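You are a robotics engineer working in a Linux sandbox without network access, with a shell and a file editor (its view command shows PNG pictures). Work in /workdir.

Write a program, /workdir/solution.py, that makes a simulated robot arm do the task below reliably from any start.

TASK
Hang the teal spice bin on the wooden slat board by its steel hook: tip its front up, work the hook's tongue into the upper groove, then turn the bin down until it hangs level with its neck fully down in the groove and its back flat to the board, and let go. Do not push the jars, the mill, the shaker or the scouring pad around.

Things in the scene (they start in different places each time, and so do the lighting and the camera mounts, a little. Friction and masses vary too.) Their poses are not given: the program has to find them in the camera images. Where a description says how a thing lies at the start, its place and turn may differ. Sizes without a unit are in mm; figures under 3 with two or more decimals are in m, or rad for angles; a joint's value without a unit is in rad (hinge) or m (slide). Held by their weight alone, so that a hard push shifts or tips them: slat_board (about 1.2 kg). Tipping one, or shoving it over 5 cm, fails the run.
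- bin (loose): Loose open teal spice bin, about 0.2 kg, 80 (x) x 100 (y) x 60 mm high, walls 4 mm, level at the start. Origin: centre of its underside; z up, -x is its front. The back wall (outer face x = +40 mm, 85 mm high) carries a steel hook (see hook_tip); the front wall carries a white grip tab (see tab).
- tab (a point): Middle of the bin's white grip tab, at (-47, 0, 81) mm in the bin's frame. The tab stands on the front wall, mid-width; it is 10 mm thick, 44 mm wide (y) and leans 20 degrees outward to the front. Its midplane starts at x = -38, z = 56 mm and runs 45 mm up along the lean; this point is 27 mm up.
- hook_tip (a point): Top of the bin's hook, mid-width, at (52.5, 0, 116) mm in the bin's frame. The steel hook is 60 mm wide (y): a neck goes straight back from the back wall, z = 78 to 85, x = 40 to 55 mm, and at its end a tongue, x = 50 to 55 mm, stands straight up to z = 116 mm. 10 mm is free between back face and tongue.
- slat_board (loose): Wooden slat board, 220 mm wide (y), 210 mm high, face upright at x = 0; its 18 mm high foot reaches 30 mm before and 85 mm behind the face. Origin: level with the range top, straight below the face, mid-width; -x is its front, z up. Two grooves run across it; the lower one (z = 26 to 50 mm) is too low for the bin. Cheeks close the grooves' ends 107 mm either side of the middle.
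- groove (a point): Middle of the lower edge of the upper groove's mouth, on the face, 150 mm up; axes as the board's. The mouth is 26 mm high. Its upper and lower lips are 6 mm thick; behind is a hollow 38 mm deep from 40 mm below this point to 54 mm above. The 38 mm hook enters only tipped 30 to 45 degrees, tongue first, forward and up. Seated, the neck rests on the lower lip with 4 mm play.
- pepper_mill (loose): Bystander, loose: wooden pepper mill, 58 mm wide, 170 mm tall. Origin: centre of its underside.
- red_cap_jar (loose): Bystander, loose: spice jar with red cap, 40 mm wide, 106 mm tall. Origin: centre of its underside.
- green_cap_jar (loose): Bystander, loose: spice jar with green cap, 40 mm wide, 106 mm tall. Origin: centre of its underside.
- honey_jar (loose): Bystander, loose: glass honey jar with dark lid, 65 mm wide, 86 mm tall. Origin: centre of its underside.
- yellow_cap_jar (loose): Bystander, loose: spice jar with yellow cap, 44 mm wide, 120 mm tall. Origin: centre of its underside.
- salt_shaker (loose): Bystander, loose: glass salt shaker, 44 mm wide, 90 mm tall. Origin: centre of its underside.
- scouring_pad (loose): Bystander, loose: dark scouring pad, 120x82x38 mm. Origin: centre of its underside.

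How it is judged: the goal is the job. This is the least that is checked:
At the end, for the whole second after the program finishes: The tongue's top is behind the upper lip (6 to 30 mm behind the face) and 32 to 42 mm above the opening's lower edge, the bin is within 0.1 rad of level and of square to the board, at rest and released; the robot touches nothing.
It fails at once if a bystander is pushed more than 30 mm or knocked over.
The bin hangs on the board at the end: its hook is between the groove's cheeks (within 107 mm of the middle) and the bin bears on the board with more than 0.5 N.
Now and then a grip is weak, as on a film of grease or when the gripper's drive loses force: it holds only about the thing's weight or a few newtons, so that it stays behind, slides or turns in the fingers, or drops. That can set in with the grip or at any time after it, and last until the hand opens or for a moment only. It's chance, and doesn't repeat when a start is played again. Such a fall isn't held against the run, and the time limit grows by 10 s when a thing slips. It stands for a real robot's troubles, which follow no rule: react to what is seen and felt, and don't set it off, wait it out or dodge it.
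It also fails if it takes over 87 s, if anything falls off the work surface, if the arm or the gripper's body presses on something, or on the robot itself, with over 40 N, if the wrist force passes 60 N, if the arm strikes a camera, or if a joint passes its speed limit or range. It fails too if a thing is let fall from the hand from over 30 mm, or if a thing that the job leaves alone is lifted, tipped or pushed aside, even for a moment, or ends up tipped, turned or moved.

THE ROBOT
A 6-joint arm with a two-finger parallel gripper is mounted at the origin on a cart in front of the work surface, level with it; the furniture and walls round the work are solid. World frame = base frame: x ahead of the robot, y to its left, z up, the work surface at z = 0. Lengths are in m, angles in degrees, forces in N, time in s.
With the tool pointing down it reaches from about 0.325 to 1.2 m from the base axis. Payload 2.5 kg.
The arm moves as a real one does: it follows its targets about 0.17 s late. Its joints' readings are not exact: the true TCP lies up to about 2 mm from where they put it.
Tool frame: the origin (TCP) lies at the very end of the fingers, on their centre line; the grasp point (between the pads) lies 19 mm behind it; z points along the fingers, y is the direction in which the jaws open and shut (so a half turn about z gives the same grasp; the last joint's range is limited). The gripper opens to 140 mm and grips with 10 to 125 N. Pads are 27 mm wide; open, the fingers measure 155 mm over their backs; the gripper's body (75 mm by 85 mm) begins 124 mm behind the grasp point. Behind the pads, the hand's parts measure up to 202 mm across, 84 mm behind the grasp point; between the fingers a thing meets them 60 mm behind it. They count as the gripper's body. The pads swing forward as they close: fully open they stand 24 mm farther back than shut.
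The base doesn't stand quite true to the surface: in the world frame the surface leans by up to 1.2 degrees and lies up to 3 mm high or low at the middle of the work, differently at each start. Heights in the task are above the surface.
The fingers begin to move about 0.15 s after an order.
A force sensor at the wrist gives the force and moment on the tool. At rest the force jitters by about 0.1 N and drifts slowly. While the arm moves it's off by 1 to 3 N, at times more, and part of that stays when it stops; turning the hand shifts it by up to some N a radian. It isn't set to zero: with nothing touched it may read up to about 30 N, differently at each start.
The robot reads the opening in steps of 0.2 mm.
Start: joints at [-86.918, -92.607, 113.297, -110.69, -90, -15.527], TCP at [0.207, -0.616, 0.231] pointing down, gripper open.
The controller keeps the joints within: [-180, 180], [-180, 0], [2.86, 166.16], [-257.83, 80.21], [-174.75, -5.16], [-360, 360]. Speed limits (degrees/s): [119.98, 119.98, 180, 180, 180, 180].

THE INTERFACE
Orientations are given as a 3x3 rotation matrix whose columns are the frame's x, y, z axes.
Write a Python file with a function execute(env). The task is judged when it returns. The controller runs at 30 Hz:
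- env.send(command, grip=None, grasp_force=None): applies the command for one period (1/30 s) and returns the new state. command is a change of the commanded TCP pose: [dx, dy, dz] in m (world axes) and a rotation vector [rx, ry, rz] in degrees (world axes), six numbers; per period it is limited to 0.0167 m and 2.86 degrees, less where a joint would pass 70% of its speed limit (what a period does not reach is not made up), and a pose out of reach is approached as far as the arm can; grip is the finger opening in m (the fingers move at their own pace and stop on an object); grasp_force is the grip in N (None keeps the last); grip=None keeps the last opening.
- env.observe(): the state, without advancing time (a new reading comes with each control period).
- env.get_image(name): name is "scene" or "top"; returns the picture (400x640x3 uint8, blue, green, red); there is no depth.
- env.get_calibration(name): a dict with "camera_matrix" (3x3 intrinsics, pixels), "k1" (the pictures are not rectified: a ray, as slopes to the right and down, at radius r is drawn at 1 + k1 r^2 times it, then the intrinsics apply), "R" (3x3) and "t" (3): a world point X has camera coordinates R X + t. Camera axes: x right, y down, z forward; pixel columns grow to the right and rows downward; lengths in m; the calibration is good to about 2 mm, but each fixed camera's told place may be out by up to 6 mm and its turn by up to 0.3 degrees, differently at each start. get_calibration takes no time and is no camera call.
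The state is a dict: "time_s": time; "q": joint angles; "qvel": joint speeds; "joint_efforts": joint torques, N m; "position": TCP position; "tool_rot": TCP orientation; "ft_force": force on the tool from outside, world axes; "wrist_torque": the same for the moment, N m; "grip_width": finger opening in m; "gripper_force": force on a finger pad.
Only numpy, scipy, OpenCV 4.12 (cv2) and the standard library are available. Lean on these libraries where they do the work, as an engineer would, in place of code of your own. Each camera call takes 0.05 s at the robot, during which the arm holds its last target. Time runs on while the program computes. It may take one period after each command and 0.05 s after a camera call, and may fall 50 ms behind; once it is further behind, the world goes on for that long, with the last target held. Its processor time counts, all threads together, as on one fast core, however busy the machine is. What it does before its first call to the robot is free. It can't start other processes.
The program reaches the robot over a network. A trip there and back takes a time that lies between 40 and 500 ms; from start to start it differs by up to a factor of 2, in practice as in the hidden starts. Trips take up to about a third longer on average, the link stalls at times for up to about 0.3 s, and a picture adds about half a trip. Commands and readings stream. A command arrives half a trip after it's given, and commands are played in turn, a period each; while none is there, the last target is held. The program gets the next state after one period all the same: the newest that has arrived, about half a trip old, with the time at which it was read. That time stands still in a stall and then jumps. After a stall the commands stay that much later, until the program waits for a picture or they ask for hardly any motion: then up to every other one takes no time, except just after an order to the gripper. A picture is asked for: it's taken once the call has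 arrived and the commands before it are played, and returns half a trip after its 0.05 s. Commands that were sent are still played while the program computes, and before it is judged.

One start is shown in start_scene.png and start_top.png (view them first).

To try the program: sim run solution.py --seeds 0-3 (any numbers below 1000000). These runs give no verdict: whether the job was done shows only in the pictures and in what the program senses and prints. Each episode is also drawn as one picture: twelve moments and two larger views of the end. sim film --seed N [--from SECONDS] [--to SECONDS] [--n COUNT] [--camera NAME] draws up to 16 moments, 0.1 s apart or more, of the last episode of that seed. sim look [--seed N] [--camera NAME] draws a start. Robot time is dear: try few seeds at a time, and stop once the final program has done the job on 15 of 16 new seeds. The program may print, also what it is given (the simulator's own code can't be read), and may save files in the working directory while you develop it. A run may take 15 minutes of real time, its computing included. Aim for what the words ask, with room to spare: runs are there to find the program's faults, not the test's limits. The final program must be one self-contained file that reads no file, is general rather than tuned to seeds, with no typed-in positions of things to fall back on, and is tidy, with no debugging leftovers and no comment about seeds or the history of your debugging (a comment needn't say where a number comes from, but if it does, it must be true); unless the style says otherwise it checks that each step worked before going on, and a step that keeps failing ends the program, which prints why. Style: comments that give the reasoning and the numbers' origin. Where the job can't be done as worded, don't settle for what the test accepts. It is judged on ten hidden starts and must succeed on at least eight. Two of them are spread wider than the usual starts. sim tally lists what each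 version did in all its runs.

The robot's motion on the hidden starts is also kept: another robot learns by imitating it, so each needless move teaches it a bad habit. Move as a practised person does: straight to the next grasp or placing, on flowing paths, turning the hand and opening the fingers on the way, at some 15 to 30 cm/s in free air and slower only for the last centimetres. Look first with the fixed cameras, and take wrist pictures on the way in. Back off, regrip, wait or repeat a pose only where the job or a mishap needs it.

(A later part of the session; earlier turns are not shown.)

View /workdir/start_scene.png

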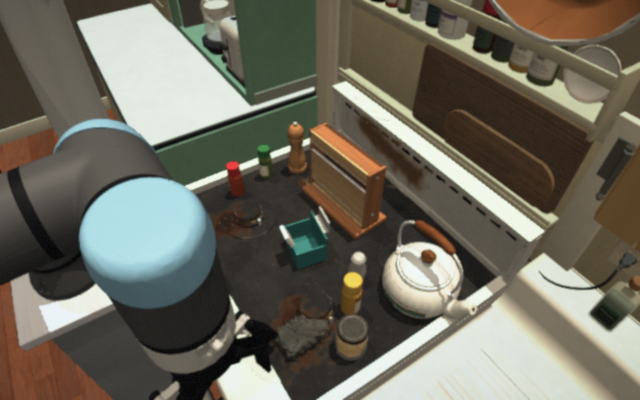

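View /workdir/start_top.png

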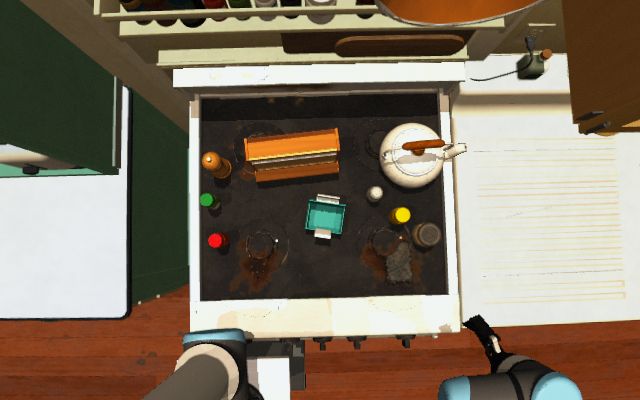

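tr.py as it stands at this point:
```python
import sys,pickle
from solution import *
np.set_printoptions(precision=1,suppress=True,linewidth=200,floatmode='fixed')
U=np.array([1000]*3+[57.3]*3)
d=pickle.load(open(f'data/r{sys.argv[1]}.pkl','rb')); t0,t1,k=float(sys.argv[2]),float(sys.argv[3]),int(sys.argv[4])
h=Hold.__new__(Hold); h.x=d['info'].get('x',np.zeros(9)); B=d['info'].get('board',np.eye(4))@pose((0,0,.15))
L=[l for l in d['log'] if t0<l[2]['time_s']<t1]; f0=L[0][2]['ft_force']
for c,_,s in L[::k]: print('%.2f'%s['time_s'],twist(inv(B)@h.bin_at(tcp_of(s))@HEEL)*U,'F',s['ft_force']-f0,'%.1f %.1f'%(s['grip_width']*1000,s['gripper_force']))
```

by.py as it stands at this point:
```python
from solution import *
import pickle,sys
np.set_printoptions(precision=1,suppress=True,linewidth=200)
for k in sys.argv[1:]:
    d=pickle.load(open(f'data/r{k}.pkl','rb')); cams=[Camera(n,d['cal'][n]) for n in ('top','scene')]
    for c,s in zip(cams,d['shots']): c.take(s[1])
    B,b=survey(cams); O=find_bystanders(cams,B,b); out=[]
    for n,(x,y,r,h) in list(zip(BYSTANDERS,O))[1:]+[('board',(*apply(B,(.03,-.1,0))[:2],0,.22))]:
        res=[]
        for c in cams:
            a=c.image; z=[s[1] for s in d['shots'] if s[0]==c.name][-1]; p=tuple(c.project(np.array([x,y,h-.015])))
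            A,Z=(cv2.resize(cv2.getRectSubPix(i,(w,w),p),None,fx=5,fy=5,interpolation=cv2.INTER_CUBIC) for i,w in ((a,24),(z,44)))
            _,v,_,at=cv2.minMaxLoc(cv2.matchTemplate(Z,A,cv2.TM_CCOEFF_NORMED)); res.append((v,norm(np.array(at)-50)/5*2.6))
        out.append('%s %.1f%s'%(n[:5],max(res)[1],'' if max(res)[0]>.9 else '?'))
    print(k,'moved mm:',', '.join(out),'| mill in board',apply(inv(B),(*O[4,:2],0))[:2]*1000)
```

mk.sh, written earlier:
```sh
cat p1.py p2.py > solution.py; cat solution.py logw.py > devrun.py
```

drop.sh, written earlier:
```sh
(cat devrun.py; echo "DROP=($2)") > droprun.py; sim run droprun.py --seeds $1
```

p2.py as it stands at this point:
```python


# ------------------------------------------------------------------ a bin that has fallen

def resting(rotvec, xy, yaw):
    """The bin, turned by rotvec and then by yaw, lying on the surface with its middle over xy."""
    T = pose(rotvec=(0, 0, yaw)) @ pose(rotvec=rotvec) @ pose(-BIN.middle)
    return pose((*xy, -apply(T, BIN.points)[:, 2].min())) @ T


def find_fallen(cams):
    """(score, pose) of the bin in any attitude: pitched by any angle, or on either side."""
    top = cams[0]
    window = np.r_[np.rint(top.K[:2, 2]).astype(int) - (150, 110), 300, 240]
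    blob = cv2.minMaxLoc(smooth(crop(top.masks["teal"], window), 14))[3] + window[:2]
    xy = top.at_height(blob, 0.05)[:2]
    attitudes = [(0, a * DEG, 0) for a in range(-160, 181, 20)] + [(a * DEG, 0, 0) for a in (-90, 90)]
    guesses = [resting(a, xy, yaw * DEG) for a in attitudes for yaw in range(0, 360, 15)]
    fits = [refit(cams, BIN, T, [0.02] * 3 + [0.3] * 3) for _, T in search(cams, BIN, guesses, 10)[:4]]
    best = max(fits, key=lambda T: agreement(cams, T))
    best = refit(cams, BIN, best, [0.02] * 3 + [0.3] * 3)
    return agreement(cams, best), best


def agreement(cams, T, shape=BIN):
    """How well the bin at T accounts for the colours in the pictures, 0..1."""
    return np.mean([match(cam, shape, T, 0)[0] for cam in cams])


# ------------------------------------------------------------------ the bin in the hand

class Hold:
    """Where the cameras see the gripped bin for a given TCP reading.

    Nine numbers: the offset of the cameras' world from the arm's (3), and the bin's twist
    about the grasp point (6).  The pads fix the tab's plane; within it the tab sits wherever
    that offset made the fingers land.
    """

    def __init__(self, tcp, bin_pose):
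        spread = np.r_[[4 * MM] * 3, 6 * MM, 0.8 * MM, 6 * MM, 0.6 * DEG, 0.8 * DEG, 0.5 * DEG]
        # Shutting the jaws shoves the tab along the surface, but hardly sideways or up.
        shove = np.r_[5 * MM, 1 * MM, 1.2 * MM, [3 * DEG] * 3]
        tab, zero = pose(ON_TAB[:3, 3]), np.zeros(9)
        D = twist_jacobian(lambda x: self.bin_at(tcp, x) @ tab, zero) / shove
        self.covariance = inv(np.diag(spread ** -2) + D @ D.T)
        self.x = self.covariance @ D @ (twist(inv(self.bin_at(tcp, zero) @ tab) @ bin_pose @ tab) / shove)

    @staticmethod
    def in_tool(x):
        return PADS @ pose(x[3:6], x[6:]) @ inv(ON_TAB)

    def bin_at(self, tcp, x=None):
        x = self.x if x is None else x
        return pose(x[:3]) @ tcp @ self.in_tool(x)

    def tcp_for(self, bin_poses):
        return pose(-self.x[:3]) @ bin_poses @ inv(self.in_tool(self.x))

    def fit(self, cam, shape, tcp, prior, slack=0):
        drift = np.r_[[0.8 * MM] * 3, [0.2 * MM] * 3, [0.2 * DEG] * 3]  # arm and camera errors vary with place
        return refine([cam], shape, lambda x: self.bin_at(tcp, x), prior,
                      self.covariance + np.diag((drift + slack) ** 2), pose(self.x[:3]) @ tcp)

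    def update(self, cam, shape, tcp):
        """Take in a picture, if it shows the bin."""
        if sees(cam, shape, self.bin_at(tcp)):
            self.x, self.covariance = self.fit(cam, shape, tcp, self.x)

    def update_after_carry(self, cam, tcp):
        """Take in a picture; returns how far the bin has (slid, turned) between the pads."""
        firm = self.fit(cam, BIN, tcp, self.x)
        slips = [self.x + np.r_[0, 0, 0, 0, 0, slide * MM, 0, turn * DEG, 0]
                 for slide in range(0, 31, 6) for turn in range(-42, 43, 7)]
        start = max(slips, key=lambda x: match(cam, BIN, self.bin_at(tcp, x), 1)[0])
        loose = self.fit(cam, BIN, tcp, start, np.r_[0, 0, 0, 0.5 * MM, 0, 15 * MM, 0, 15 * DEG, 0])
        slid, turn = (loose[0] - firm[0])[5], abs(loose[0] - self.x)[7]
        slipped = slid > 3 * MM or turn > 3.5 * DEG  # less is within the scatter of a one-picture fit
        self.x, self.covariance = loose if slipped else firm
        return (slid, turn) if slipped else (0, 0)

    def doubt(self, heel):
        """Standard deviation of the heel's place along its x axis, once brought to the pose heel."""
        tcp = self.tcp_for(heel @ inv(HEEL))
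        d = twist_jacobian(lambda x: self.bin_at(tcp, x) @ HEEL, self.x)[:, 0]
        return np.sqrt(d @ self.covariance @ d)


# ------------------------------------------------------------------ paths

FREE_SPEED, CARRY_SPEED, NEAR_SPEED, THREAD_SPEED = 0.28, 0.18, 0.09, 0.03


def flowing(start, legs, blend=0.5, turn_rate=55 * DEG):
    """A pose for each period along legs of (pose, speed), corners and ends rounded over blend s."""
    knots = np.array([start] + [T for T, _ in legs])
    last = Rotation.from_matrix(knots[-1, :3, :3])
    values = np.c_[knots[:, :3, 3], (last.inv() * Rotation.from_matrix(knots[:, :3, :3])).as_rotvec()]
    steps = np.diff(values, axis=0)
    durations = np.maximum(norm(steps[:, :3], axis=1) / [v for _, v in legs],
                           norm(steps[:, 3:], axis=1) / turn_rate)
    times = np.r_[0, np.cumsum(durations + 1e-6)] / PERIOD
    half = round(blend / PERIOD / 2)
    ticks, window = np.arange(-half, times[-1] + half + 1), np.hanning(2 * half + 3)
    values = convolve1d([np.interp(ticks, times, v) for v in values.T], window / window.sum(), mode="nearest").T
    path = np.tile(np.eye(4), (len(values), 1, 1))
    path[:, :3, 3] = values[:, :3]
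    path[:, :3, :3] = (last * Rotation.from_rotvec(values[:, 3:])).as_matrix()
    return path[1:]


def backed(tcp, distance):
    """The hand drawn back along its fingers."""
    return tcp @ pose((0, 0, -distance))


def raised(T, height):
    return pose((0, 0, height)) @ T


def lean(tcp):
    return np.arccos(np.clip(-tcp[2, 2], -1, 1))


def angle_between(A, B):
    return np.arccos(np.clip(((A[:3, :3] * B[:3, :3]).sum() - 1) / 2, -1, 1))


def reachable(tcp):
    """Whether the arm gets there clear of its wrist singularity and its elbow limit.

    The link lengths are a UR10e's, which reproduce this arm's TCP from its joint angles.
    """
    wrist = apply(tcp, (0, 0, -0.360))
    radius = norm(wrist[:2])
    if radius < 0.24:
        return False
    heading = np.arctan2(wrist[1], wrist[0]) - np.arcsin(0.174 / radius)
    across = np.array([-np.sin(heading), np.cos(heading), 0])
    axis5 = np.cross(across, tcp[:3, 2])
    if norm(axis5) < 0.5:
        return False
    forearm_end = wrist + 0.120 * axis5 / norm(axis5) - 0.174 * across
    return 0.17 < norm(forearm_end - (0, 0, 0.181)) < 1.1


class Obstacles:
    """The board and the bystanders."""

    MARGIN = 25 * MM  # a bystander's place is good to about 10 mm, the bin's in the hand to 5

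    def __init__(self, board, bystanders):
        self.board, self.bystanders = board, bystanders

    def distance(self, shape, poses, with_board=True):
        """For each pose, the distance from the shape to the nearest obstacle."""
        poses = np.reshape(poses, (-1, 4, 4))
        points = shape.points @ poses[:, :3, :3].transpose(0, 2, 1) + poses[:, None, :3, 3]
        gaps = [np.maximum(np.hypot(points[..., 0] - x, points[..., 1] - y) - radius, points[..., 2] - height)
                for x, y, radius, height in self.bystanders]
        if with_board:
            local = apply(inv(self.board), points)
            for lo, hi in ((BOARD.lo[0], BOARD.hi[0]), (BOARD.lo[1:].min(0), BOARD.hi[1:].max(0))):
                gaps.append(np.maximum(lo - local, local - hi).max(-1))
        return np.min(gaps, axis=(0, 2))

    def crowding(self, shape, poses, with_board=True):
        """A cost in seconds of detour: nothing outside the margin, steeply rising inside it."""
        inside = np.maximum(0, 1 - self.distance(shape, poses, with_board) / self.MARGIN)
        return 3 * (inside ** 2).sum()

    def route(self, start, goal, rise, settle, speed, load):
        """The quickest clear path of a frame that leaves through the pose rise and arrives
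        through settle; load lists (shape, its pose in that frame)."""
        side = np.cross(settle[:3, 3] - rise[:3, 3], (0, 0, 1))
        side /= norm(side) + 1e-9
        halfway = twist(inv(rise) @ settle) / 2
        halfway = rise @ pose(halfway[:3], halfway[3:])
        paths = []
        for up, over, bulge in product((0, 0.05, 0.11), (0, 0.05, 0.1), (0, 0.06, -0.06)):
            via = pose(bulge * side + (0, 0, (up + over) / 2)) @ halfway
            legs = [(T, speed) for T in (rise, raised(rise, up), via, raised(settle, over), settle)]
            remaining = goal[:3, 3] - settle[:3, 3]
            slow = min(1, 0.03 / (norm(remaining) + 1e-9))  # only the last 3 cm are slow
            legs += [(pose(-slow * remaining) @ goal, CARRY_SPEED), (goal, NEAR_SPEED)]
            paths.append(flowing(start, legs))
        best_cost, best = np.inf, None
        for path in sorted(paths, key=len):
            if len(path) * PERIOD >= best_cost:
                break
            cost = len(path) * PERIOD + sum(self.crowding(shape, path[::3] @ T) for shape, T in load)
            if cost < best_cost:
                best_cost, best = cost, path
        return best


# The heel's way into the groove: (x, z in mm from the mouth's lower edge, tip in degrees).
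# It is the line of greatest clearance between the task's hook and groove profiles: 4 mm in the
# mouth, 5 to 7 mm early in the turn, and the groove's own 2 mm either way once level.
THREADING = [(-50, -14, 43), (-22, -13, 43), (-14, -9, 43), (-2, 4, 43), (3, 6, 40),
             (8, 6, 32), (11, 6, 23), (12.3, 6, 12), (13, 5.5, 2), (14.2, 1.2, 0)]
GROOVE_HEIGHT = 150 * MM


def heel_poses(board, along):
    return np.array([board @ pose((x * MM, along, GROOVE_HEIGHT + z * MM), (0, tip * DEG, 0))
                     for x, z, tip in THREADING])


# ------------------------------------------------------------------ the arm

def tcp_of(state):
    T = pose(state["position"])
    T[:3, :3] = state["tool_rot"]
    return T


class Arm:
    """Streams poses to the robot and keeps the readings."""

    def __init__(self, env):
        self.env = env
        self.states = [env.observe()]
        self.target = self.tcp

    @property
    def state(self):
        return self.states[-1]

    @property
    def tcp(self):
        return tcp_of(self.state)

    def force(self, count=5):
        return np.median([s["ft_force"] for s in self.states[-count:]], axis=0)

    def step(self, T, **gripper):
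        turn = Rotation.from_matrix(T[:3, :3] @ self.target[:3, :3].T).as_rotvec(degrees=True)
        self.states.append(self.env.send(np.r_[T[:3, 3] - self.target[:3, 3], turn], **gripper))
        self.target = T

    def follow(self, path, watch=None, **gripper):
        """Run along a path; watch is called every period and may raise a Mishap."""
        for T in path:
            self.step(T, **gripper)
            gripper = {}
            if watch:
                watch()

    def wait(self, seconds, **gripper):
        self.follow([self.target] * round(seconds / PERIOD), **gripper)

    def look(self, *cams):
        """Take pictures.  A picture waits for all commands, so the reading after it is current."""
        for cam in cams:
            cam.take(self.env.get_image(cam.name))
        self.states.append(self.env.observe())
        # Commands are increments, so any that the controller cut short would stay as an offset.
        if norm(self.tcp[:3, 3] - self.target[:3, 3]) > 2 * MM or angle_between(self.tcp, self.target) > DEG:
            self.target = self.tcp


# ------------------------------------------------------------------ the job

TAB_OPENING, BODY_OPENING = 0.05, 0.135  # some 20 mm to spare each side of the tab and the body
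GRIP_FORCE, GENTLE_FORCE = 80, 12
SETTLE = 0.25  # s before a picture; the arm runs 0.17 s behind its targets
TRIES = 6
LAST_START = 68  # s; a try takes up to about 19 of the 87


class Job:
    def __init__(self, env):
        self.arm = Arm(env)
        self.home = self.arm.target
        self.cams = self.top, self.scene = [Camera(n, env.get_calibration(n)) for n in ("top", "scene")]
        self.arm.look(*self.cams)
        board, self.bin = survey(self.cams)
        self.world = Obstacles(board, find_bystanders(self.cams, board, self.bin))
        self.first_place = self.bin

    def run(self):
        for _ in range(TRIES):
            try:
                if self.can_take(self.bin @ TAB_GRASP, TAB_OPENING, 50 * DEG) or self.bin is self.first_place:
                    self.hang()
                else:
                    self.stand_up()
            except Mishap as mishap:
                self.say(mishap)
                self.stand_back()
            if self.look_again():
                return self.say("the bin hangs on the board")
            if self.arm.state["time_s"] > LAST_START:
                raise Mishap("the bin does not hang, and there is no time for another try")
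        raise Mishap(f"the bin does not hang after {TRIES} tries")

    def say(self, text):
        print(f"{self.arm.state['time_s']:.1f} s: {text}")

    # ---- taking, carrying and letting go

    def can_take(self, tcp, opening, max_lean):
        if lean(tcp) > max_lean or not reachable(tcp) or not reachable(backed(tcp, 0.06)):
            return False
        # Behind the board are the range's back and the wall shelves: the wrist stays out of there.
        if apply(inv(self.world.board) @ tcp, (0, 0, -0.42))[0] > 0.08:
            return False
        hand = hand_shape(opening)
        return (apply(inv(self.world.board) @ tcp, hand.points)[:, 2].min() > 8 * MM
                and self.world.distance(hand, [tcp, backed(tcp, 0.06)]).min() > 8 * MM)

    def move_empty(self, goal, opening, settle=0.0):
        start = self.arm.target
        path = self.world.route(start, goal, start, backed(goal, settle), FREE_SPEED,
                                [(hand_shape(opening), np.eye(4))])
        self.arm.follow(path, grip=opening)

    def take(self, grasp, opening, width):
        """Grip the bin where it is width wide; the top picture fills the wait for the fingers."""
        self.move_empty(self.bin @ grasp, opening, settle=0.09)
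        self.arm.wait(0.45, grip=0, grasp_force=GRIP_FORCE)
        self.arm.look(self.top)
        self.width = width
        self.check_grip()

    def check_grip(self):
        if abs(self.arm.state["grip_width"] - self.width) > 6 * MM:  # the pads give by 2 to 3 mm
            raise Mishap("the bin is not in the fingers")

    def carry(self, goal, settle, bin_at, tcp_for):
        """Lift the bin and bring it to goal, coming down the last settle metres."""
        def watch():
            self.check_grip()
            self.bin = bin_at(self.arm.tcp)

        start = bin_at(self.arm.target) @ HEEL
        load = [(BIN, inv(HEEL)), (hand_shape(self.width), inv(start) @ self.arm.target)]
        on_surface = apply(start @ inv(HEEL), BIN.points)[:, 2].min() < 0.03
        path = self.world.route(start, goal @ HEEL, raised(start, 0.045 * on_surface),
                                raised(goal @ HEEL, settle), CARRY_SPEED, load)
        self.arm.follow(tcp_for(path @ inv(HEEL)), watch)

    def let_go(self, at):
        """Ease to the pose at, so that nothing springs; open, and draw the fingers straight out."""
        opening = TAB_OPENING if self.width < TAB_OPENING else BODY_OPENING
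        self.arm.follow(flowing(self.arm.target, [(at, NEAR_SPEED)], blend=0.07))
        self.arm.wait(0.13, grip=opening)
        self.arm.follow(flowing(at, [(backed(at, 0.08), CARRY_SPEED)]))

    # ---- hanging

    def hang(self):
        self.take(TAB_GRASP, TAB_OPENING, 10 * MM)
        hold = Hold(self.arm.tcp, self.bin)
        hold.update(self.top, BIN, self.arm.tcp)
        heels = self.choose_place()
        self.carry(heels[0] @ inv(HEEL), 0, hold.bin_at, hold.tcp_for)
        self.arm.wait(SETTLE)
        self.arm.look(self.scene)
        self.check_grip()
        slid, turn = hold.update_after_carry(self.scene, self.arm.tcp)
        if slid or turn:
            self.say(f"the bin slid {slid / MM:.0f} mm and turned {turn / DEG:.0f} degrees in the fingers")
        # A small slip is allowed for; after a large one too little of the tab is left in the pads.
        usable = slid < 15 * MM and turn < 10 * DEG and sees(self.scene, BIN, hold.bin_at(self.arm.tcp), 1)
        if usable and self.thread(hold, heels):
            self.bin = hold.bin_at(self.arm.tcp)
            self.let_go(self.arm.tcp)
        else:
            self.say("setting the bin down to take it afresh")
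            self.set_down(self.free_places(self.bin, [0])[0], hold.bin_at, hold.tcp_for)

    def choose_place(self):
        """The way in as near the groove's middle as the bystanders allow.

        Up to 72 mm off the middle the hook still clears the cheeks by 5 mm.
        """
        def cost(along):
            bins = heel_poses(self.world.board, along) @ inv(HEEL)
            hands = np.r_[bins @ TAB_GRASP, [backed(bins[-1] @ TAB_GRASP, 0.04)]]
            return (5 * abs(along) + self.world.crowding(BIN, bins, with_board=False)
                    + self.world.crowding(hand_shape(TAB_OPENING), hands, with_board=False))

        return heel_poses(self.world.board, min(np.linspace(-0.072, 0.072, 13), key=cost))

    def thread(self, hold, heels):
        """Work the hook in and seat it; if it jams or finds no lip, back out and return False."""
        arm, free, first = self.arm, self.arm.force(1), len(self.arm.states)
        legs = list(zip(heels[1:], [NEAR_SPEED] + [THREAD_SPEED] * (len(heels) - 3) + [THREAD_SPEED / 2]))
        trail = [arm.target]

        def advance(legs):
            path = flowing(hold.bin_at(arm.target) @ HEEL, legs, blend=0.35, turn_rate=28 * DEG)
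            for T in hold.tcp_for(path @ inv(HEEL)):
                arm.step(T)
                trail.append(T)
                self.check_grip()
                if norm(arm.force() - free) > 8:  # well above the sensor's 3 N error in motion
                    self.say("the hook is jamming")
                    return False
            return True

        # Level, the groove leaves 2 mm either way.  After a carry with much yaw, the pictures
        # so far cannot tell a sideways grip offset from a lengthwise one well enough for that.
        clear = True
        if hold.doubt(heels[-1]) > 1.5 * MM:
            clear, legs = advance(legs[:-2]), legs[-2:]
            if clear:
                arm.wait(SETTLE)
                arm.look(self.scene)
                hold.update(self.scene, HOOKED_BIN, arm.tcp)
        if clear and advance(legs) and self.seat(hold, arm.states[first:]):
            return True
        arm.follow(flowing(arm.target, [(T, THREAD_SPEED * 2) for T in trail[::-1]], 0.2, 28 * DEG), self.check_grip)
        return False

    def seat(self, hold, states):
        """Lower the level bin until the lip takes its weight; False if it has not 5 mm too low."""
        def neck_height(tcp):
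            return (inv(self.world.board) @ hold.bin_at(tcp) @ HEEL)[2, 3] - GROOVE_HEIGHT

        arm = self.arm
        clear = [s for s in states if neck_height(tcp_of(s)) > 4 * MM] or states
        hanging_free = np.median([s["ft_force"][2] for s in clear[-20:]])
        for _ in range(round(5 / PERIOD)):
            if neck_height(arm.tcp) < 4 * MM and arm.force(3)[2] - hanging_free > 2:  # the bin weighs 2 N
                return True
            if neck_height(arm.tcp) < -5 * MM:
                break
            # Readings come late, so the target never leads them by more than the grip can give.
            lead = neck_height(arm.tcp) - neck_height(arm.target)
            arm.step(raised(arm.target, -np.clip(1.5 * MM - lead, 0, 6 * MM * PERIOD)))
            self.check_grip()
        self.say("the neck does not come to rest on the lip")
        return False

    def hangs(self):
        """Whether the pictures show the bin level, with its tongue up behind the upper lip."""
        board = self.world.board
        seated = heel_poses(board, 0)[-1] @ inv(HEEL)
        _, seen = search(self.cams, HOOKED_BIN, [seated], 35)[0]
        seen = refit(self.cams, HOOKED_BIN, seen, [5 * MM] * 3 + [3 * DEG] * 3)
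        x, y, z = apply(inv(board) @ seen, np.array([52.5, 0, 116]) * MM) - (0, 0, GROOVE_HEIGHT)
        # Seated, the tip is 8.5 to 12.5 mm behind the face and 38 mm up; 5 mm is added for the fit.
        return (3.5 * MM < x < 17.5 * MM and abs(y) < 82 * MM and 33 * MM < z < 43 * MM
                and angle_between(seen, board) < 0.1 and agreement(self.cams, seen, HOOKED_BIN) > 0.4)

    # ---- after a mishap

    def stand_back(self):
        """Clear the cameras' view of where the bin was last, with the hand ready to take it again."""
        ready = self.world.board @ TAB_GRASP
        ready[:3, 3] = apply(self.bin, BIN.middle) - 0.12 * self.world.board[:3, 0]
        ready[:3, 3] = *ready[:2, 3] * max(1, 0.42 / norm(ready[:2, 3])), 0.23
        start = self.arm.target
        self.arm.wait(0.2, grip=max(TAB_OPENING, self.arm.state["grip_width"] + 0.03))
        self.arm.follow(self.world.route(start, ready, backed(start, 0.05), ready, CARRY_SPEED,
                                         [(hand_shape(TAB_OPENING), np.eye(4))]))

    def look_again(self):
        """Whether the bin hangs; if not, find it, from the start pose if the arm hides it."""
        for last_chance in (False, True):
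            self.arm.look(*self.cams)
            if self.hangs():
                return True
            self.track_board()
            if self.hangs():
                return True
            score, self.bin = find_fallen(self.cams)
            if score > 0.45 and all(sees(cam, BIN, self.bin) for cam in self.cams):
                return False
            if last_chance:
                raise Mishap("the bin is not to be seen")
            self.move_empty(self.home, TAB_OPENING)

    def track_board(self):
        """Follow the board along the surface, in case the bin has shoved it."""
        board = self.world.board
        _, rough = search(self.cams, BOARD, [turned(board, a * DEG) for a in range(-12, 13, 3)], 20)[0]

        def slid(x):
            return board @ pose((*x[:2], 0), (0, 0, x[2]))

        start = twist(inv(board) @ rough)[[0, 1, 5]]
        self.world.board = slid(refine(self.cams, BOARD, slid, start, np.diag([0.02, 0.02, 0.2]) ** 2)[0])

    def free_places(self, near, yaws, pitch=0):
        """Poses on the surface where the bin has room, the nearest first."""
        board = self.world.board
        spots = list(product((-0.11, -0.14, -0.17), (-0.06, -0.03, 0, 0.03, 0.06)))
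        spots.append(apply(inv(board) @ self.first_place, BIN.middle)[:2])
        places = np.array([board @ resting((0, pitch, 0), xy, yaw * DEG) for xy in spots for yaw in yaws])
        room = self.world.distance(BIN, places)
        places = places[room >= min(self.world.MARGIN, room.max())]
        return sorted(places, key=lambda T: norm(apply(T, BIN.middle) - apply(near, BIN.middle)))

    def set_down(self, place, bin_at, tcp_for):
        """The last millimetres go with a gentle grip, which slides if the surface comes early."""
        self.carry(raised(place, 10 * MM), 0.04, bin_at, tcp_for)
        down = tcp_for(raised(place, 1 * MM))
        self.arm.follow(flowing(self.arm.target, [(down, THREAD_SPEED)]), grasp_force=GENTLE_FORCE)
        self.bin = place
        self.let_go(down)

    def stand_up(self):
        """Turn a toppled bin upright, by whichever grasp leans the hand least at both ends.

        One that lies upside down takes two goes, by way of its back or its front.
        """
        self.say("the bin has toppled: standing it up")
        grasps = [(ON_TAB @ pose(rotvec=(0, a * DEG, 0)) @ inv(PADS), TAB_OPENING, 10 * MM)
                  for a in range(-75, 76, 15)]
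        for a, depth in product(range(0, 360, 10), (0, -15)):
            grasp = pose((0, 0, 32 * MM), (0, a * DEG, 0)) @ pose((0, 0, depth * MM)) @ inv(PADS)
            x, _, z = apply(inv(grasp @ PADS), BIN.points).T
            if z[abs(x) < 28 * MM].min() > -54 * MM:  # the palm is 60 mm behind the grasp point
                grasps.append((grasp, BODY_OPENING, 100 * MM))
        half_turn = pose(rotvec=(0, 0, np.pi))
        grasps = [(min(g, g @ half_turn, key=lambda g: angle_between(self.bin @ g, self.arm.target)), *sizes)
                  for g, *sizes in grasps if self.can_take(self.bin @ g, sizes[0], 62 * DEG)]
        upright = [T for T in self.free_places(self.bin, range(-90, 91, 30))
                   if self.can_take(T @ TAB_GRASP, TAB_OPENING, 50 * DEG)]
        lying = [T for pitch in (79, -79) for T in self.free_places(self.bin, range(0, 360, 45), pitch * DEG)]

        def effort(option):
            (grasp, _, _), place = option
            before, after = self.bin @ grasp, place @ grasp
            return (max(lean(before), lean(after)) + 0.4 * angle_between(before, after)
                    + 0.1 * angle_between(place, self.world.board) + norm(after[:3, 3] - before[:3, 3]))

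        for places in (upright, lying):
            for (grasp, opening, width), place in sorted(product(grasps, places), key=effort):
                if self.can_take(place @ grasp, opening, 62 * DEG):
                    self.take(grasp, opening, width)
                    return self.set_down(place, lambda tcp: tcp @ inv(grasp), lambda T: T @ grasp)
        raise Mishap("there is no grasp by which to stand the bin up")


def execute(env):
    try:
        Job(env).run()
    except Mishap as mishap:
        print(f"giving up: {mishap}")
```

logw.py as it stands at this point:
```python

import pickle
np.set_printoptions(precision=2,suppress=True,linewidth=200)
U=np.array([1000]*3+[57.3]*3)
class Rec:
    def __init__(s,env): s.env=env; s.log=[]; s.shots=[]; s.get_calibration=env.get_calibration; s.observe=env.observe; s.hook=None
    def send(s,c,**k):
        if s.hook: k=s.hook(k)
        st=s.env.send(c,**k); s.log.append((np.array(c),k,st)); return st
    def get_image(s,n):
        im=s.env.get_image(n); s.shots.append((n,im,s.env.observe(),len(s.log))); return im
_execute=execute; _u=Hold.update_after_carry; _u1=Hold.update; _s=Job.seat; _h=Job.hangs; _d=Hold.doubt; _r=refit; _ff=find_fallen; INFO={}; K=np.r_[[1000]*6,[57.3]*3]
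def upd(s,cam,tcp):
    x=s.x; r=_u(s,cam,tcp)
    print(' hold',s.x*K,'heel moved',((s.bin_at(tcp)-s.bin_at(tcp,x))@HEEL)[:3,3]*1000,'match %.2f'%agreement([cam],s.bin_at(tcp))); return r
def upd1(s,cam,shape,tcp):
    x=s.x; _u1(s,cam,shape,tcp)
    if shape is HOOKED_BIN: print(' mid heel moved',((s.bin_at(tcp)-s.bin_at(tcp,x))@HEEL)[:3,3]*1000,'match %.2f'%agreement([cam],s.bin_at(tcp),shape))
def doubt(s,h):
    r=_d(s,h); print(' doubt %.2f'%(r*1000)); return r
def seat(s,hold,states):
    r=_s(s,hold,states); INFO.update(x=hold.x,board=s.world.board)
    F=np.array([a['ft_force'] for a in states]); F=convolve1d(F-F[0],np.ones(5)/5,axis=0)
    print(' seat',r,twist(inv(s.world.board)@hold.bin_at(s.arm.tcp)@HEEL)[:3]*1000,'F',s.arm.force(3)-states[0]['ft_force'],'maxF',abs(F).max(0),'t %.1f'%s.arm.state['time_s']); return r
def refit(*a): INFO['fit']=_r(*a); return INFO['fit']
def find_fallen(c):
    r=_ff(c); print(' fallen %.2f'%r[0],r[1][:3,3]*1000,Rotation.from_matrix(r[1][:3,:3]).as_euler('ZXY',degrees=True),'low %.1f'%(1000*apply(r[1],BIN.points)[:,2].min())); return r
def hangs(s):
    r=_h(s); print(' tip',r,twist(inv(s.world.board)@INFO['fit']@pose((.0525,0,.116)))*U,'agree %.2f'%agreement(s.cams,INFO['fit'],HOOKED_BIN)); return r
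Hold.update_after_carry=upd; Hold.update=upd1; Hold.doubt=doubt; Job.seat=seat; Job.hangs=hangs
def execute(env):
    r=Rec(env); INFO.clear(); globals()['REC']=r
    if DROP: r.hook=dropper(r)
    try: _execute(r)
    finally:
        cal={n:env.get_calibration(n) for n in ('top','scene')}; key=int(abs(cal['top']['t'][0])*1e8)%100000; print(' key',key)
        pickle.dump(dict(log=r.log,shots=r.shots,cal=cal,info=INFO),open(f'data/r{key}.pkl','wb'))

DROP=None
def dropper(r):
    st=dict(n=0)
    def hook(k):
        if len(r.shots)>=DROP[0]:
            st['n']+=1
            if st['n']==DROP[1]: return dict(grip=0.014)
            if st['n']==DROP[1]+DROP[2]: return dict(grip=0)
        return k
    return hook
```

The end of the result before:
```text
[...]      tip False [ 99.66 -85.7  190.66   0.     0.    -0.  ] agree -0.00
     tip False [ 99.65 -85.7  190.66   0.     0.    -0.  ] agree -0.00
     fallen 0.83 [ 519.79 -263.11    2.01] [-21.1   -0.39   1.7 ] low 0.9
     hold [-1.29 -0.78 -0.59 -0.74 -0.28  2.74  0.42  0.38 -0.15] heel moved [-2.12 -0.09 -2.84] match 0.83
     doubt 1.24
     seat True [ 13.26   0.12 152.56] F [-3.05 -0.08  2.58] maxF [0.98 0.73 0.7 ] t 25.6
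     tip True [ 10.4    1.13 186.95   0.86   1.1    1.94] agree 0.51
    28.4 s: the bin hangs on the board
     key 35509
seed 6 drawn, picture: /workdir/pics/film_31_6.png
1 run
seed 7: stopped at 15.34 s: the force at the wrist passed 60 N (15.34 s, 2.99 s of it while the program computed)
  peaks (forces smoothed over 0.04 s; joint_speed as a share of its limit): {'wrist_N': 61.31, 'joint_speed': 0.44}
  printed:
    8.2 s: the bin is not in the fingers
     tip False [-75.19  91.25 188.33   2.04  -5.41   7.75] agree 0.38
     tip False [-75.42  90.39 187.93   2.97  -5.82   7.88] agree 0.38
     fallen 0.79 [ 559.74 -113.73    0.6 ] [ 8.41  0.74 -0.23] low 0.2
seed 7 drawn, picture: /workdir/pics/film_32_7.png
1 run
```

```bash
cd /workdir; ls data | grep 6543; python3 tr.py 6543 5 16 3 | cut -c1-110; python3 tr.py 33165 6 17 6
```

View /workdir/pics/film_32_7.png

```text
6.05 [-199.8  -57.7  -70.4    0.1   -0.7   -8.3] F [0.0 0.0 0.0] 7.6 80.7
6.25 [-199.8  -57.7  -70.5    0.1   -0.7   -8.3] F [-0.1 -0.1 -0.0] 7.6 80.7
6.42 [-199.8  -57.7  -70.5    0.1   -0.7   -8.3] F [-0.1  0.0 -0.1] 7.6 80.7
6.58 [-199.8  -57.7  -70.4    0.1   -0.7   -8.3] F [ 0.7 -0.9 -2.4] 7.6 80.3
6.85 [-200.6  -57.3  -63.5    0.1   -0.5   -8.3] F [ 0.2 -0.1 -9.6] 7.6 79.7
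7.05 [-197.3  -60.6  -42.8    0.1    0.6   -8.1] F [-0.3  0.3 -8.3] 7.6 79.8
7.22 [-184.6  -72.4  -28.7    0.2    4.6   -7.4] F [-1.0 -0.5 -8.4] 7.6 79.9
7.42 [-160.3  -93.5  -22.9    0.2   11.9   -6.1] F [ 0.5 -0.1 -8.0] 7.6 79.7
7.65 [-130.9 -108.7  -20.4    0.3   20.6   -4.4] F [-0.0  0.1 -7.4] 7.6 79.6
7.85 [-103.2 -100.7  -18.2    0.4   28.6   -2.9] F [ 0.9 -1.5 -7.3] 7.6 79.6
8.05 [-75.1 -82.3 -15.9   0.4  36.4  -1.4] F [ 2.1 -1.4 -6.9] 7.6 79.6
9.20 [-51.3 -64.3 -14.1   0.3  43.2  -0.1] F [ 0.8 -1.2 -7.7] 7.6 79.7
9.42 [-51.3 -64.3 -14.1   0.3  43.2  -0.1] F [ 0.8 -1.2 -7.9] 7.6 79.7
9.61 [-51.3 -64.3 -14.1   0.3  43.2  -0.1] F [ 0.8 -1.4 -7.9] 7.6 79.7
9.78 [-50.1 -64.2 -14.1   0.3  43.2  -0.1] F [ 0.5 -1.3 -7.5] 7.6 79.7
9.96 [-41.8 -64.3 -13.9   0.3  43.2  -0.1] F [-0.0 -1.9 -7.6] 7.6 79.7
10.20 [-24.9 -64.5 -13.0   0.3  43.2  -0.0] F [ 1.3 -0.5 -7.4] 7.6 79.7
10.41 [-17.0 -64.4 -10.5   0.3  43.2  -0.0] F [ 0.5 -0.9 -8.4] 7.6 79.7
10.60 [-12.4 -64.4  -7.1   0.3  43.2  -0.0] F [ 0.8 -1.3 -8.2] 7.6 79.7
10.81 [ -8.1 -64.5  -2.6   0.3  43.2  -0.0] F [ 0.9 -1.4 -8.2] 7.6 79.7
11.02 [ -3.6 -64.5   1.8   0.3  42.9  -0.0] F [ 1.2 -0.9 -7.4] 7.6 79.7
11.19 [  0.7 -64.5   4.2   0.3  40.9  -0.0] F [ 1.2 -1.5 -7.8] 7.6 79.7
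11.38 [  4.7 -64.5   5.1   0.3  36.6  -0.0] F [-0.2 -0.4 -7.9] 7.6 79.7
11.53 [  7.0 -64.5   5.1   0.3  32.7  -0.0] F [ 0.8 -0.5 -8.2] 7.6 79.7
11.82 [  9.7 -64.5   5.0   0.3  24.8  -0.0] F [-0.3 -1.1 -7.7] 7.6 79.7
12.02 [ 10.9 -64.5   5.0   0.3  19.2   0.0] F [-0.5 -1.3 -7.3] 7.6 79.7
13.54 [ 11.5 -64.4   5.2   0.3  12.2   0.0] F [ 0.6 -0.7 -8.2] 7.6 79.7
13.70 [ 11.5 -64.4   5.2   0.3  12.2   0.0] F [ 0.5 -0.7 -8.2] 7.6 79.7
13.87 [ 11.5 -64.4   5.2   0.3  12.2   0.0] F [ 0.6 -0.8 -8.2] 7.6 79.7
14.12 [ 11.6 -64.5   5.3   0.3  12.1   0.0] F [ 1.0 -0.4 -8.0] 7.6 79.7
14.33 [ 12.3 -64.7   5.4   0.2   9.4   0.0] F [ 0.1 -1.1 -8.4] 7.6 79.6
14.54 [ 12.7 -64.9   4.6   0.1   4.5  -0.0] F [-0.3 -0.9 -8.0] 7.6 79.6
14.73 [ 12.9 -64.9   3.0   0.0   1.5  -0.0] F [ 0.2 -0.6 -8.8] 7.6 79.7
14.95 [ 13.3 -65.0   1.6   0.0   0.2  -0.0] F [-0.2 -0.6 -5.6] 7.6 79.9
15.12 [ 13.5 -65.0   1.6  -0.0   0.0  -0.0] F [-0.0 -0.6 -5.3] 7.6 79.9
15.34 [ 13.5 -65.0   1.6  -0.0  -0.0   0.0] F [-0.7 -0.4 -4.5] 7.6 80.0
15.55 [ 13.9 -65.1   1.1  -0.0  -0.1   0.0] F [-1.7  0.2  0.2] 7.6 80.1
15.72 [ 13.4 -65.0   1.0  -0.0   0.1  -0.0] F [ 0.4 -1.0 -6.1] 34.1 0.0
15.95 [ 13.0 -65.1   2.5   0.0   0.2  -0.0] F [ 0.7 -1.0 -7.0] 49.9 0.0
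16.12 [  9.7 -65.0  11.3   0.0   0.2  -0.0] F [ 1.0 -0.9 -7.7] 49.9 0.0
Traceback (most recent call last):
  File "/workdir/tr.py", line 5, in <module>
    d=pickle.load(open(f'data/r{sys.argv[1]}.pkl','rb')); t0,t1,k=float(sys.argv[2]),float(sys.argv[3]),int(sys.argv[4])
                  ~~~~^^^^^^^^^^^^^^^^^^^^^^^^^^^^^^^^^
FileNotFoundError: [Errno 2] No such file or directory: 'data/r6543.pkl'
```

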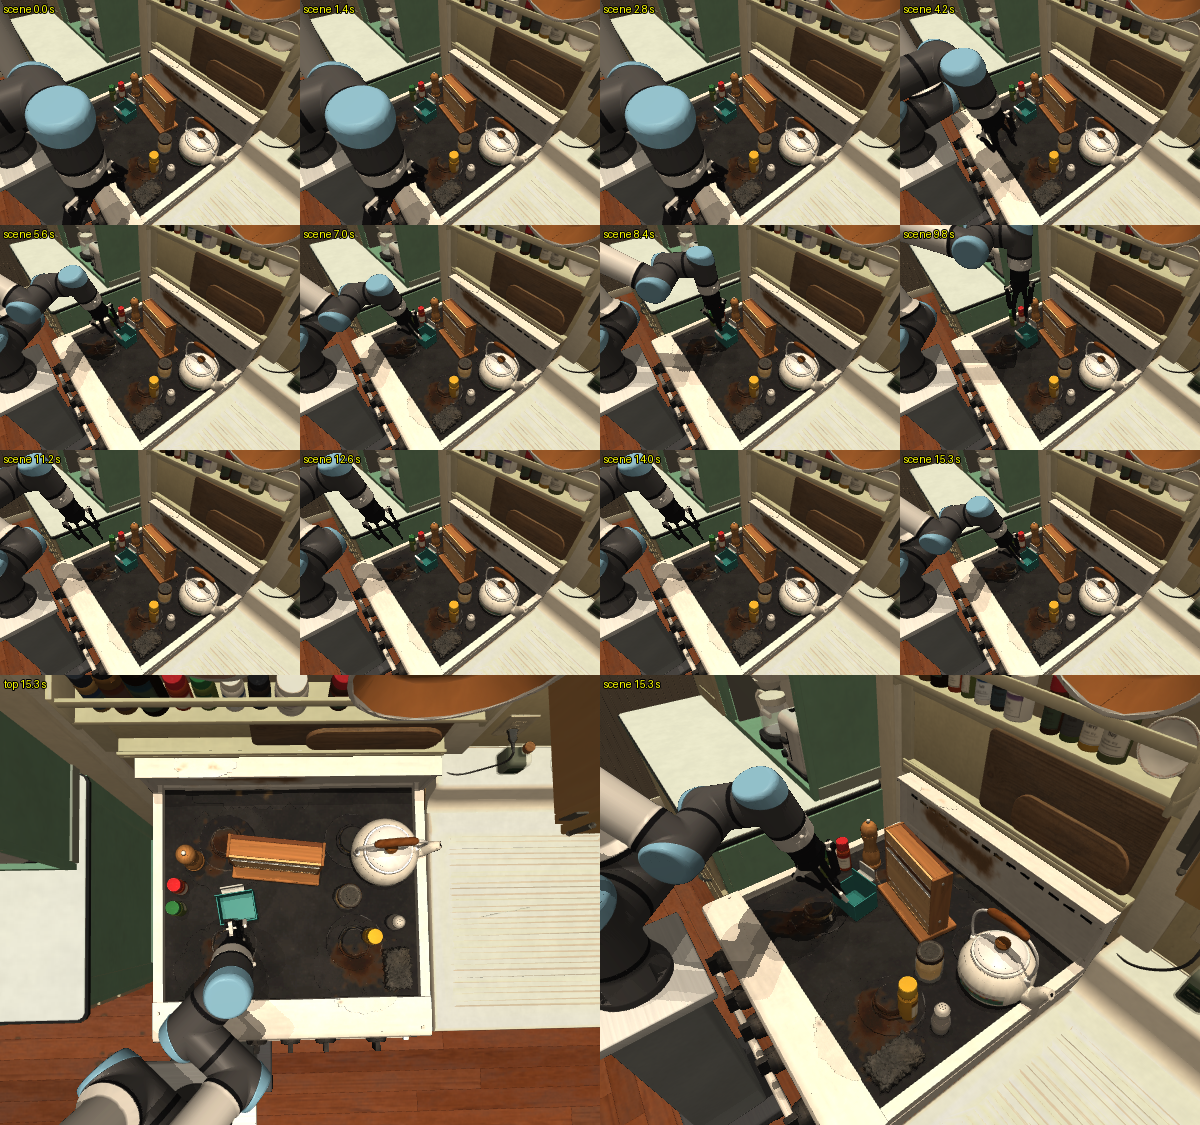

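```bash
cd /workdir; python3 - <<'E'
s=open('p2.py').read()
s=s.replace('''    return np.array([board @ pose((x * MM, along, GROOVE_HEIGHT + z * MM), (0, tip * DEG, 0))
                     for x, z, tip in THREADING])''','''    """The way in at the place along the groove.  Its first pose is reached before the last
    correction, so it keeps further out from whatever made that place off-centre."""
    sideways = [1.25 * along] + [along] * (len(THREADING) - 1)
    return np.array([board @ pose((x * MM, y, GROOVE_HEIGHT + z * MM), (0, tip * DEG, 0))
                     for (x, z, tip), y in zip(THREADING, sideways)])''')
s=s.replace("return 3 * (inside ** 2).sum()","return (inside ** 2 + 10 * inside ** 4).sum()")
a=s.index('def find_fallen'); b=s.index('def agreement')
s=s[:a]+'''def refit_standing(cams, shape, surface, rough):
    """Fine pose of a thing that stands near rough on the x-y plane of the frame surface."""
    def pose_of(x):
        return surface @ pose((*x[:2], 0), (0, 0, x[2]))

    start = twist(inv(surface) @ rough)[[0, 1, 5]]
    cams = [cam for cam in cams if sees(cam, shape, rough)]
    return pose_of(refine(cams, shape, pose_of, start, np.diag([0.02, 0.02, 0.3]) ** 2)[0])


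def find_fallen(cams, surface):
    """(score, pose) of the bin: upright, pitched by any angle, or on either side."""
    top = cams[0]
    window = np.r_[np.rint(top.K[:2, 2]).astype(int) - (150, 110), 300, 240]
    blob = cv2.minMaxLoc(smooth(crop(top.masks["teal"], window), 14))[3] + window[:2]
    xy = top.at_height(blob, 0.05)[:2]

    def ranked(attitudes):
        guesses = [resting(a, xy, yaw * DEG) for a in attitudes for yaw in range(0, 360, 15)]
        return [T for _, T in search(cams, BIN, guesses, 14)]

    fits = [refit_standing(cams, BIN, surface, ranked([(0, 0, 0)])[0])]
    upright = agreement(cams, fits[0])
    if upright < 0.75:  # it mostly lands upright, and then the long search is spared
        attitudes = [(0, a * DEG, 0) for a in range(-160, 181, 20)] + [(a * DEG, 0, 0) for a in (-90, 90)]
        free = [0.02] * 3 + [0.3] * 3
        fits = [refit(cams, BIN, T, free) for T in ranked(attitudes)[:4]]
        best = refit(cams, BIN, max(fits, key=lambda T: agreement(cams, T)), free)
        if agreement(cams, best) > upright + 0.03:
            return agreement(cams, best), best
    return upright, standing


'''.replace("fits = [refit_standing(cams, BIN, surface, ranked([(0, 0, 0)])[0])]\n    upright = agreement(cams, fits[0])","standing = refit_standing(cams, BIN, surface, ranked([(0, 0, 0)])[0])\n    upright = agreement(cams, standing)")+s[b:]
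s=s.replace("find_fallen(self.cams)","find_fallen(self.cams, self.world.board)")
a=s.index('\n        def slid(x):'); b=s.index('    def free_places')
s=s[:a]+'''        self.world.board = refit_standing(self.cams, BOARD, board, rough)

'''+s[b:]
s=s.replace('''        _, seen = search(self.cams, HOOKED_BIN, [seated], 35)[0]
''','''        score, seen = search(self.cams, HOOKED_BIN, [seated], 35)[0]
        if score < 0.4:
            return False
''')
open('p2.py','w').write(s)
s=open('logw.py').read()
s=s.replace("def find_fallen(c):\n    r=_ff(c)","def find_fallen(*c):\n    r=_ff(*c)").replace("r=_h(s); print","INFO['fit']=None; r=_h(s)\n    if INFO['fit'] is None: return r\n    print")
s=s.replace("if len(r.shots)>=DROP[0]:","if len(r.shots)==DROP[0]:")
open('logw.py','w').write(s)
E
sh mk.sh; sim run devrun.py --seeds 4,7; python3 by.py 33165 6543; python3 tr.py 6543 6.5 8.6 2 | cut -c1-110; sh drop.sh 9 4,24,10;  sh drop.sh 3 4,36,10
```

```text
seed 4: ran (17.51 s, 1.14 s of it while the program computed)
  peaks (forces smoothed over 0.04 s; joint_speed as a share of its limit): {'wrist_N': 7.18, 'joint_speed': 0.33}
  printed:
     hold [-4.12  1.26  0.4  -0.43  0.21  0.57  0.82  0.29  0.28] heel moved [-1.05  0.23  0.2 ] match 0.80
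     doubt 0.90
     seat True [ 13.91 -72.02 151.88] F [-0.86  0.42  1.84] maxF [1.55 0.76 0.95] t 13.2
     tip True [ 10.26 -70.55 187.39  -1.03  -0.02  -0.23] agree 0.60
    15.8 s: the bin hangs on the board
     key 33165
seed 7: ran (17.92 s, 1.16 s of it while the program computed)
  peaks (forces smoothed over 0.04 s; joint_speed as a share of its limit): {'wrist_N': 8.5, 'joint_speed': 0.31}
  printed:
     hold [-1.14  0.13  0.49 -0.33  0.41 -0.5   0.14  0.49 -0.18] heel moved [0.43 0.47 1.7 ] match 0.74
     doubt 1.12
     seat True [ 13.94   0.05 151.45] F [-0.96 -0.21  2.58] maxF [0.95 0.53 0.87] t 13.6
     tip True [ 10.07   0.46 187.48  -0.51  -1.2   -0.18] agree 0.66
    16.3 s: the bin hangs on the board
     key 6543
seed 4 drawn, picture: /workdir/pics/film_34_4.png
seed 7 drawn, picture: /workdir/pics/film_34_7.png
2 run
33165 moved mm: red j 0.0, green 0.5, yello 0.7, mill 0.0, shake 0.0, honey 0.0, board 1.0 | mill in board [-106.6   11.5]
6543 moved mm: red j 0.0, green 0.0, yello 0.0, mill 0.0, shake 0.0, honey 0.0, board 0.0 | mill in board [  8.1 226.3]
6.64 [-71.1 110.2 -70.3  -0.5  -0.3  15.6] F [0.0 0.0 0.0] 7.8 79.6
6.71 [-71.1 110.2 -70.3  -0.5  -0.3  15.6] F [0.1 0.1 0.1] 7.8 79.6
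6.80 [-71.1 110.2 -70.3  -0.5  -0.3  15.6] F [-0.1  0.0  0.0] 7.8 79.6
6.84 [-71.1 110.2 -70.3  -0.5  -0.3  15.6] F [ 0.1 -0.0  0.1] 7.8 79.6
6.91 [-71.1 110.2 -70.3  -0.5  -0.3  15.6] F [-0.1  0.1  0.0] 7.8 79.6
7.01 [-71.1 110.2 -70.3  -0.5  -0.3  15.6] F [ 0.0 -0.0 -0.1] 7.8 79.6
7.08 [-71.1 110.2 -70.4  -0.5  -0.3  15.6] F [0.1 0.0 0.0] 7.8 79.6
7.14 [-71.1 110.2 -70.3  -0.5  -0.3  15.6] F [ 0.1 -0.0  0.0] 7.8 79.6
7.21 [-71.1 110.2 -70.3  -0.5  -0.3  15.6] F [ 0.8 -0.6 -1.7] 7.8 79.4
7.28 [-71.3 110.3 -70.3  -0.5  -0.2  15.6] F [ 1.4 -0.5 -5.7] 7.8 79.0
7.33 [-71.6 110.5 -70.2  -0.5  -0.2  15.6] F [ 0.7  0.1 -9.4] 7.8 78.6
7.39 [-71.8 110.6 -68.9  -0.5  -0.2  15.6] F [  0.6  -0.1 -10.3] 7.8 78.5
7.47 [-71.9 110.7 -65.1  -0.5  -0.1  15.5] F [  0.7  -0.7 -10.2] 7.8 78.5
7.53 [-71.9 110.6 -59.7  -0.4  -0.1  15.5] F [ 0.0  0.1 -9.8] 7.8 78.5
7.59 [-71.7 110.1 -53.6  -0.4   0.2  15.4] F [ 0.4  0.5 -9.5] 7.8 78.5
7.66 [-71.2 109.0 -46.7  -0.5   0.6  15.3] F [ 0.7  0.6 -9.5] 7.8 78.6
7.69 [-71.0 108.2 -43.6  -0.5   0.9  15.2] F [  0.4   1.4 -10.3] 7.8 78.6
7.76 [-70.6 105.7 -37.9  -0.4   2.0  14.8] F [  0.1   0.5 -10.1] 7.8 78.6
7.79 [-70.2 103.7 -35.2  -0.4   2.8  14.5] F [ 0.4  0.2 -9.9] 7.8 78.6
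7.86 [-69.1  98.4 -30.7  -0.3   4.8  13.8] F [ 0.5  0.5 -8.7] 7.8 78.7
7.98 [-66.2  85.0 -25.2  -0.2  10.1  12.0] F [-0.5 -0.4 -7.9] 7.8 78.6
8.03 [-65.2  79.8 -23.9  -0.2  12.0  11.3] F [ 0.4 -1.0 -8.0] 7.8 78.5
8.09 [-63.5  71.4 -22.4  -0.2  15.3  10.1] F [ 0.3  0.0 -9.1] 7.8 78.5
8.21 [-60.4  56.1 -20.1  -0.1  21.3   8.0] F [ 0.6  0.4 -9.2] 7.8 78.5
8.26 [-59.1  49.5 -19.1  -0.1  23.9   7.1] F [ 1.2 -1.1 -8.0] 7.8 78.5
8.32 [-57.4  40.6 -17.9  -0.0  27.3   5.8] F [  0.8  -0.1 -10.7] 7.8 78.5
8.37 [-56.3  35.2 -17.2  -0.0  29.4   5.0] F [  1.5  -0.9 -11.5] 7.8 78.5
8.43 [-54.6  26.7 -16.1   0.0  32.7   3.8] F [ 0.7 -0.0 -9.4] 7.8 78.5
8.53 [-52.3  15.6 -14.6  -0.0  37.0   2.3] F [ 1.1 -0.3 -9.2] 7.8 78.5
seed 9: stopped at 20.65 s: the force at the wrist passed 60 N (20.65 s, 1.12 s of it while the program computed)
  peaks (forces smoothed over 0.04 s; joint_speed as a share of its limit): {'wrist_N': 60.81, 'joint_speed': 0.37}
  printed:
     hold [ 1.72  0.88  3.25  0.09  0.22  2.2  -0.17  0.78  0.03] heel moved [-1.31  0.63  1.48] match 0.84
     doubt 0.91
    15.7 s: the neck does not come to rest on the lip
     seat False [ 13.86   0.12 144.93] F [-2.78  0.48  1.22] maxF [3.95 1.26 3.21] t 15.7
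    18.6 s: setting the bin down to take it afresh
seed 9 drawn, picture: /workdir/pics/film_35_9.png
1 run
seed 3: stopped at 19.18 s: the force at the wrist passed 60 N (19.18 s, 1.01 s of it while the program computed)
  peaks (forces smoothed over 0.04 s; joint_speed as a share of its limit): {'wrist_N': 61.24, 'joint_speed': 0.37}
  printed:
     hold [-1.1   0.14  3.32 -0.82  0.28  1.63 -0.05  0.21 -0.05] heel moved [-1.58  0.66  2.07] match 0.70
     doubt 1.12
    14.2 s: the neck does not come to rest on the lip
     seat False [ 13.73   0.16 144.96] F [-1.87  0.11  0.7 ] maxF [3.37 0.62 3.8 ] t 14.2
    17.0 s: setting the bin down to take it afresh
seed 3 drawn, picture: /workdir/pics/film_36_3.png
1 run
```

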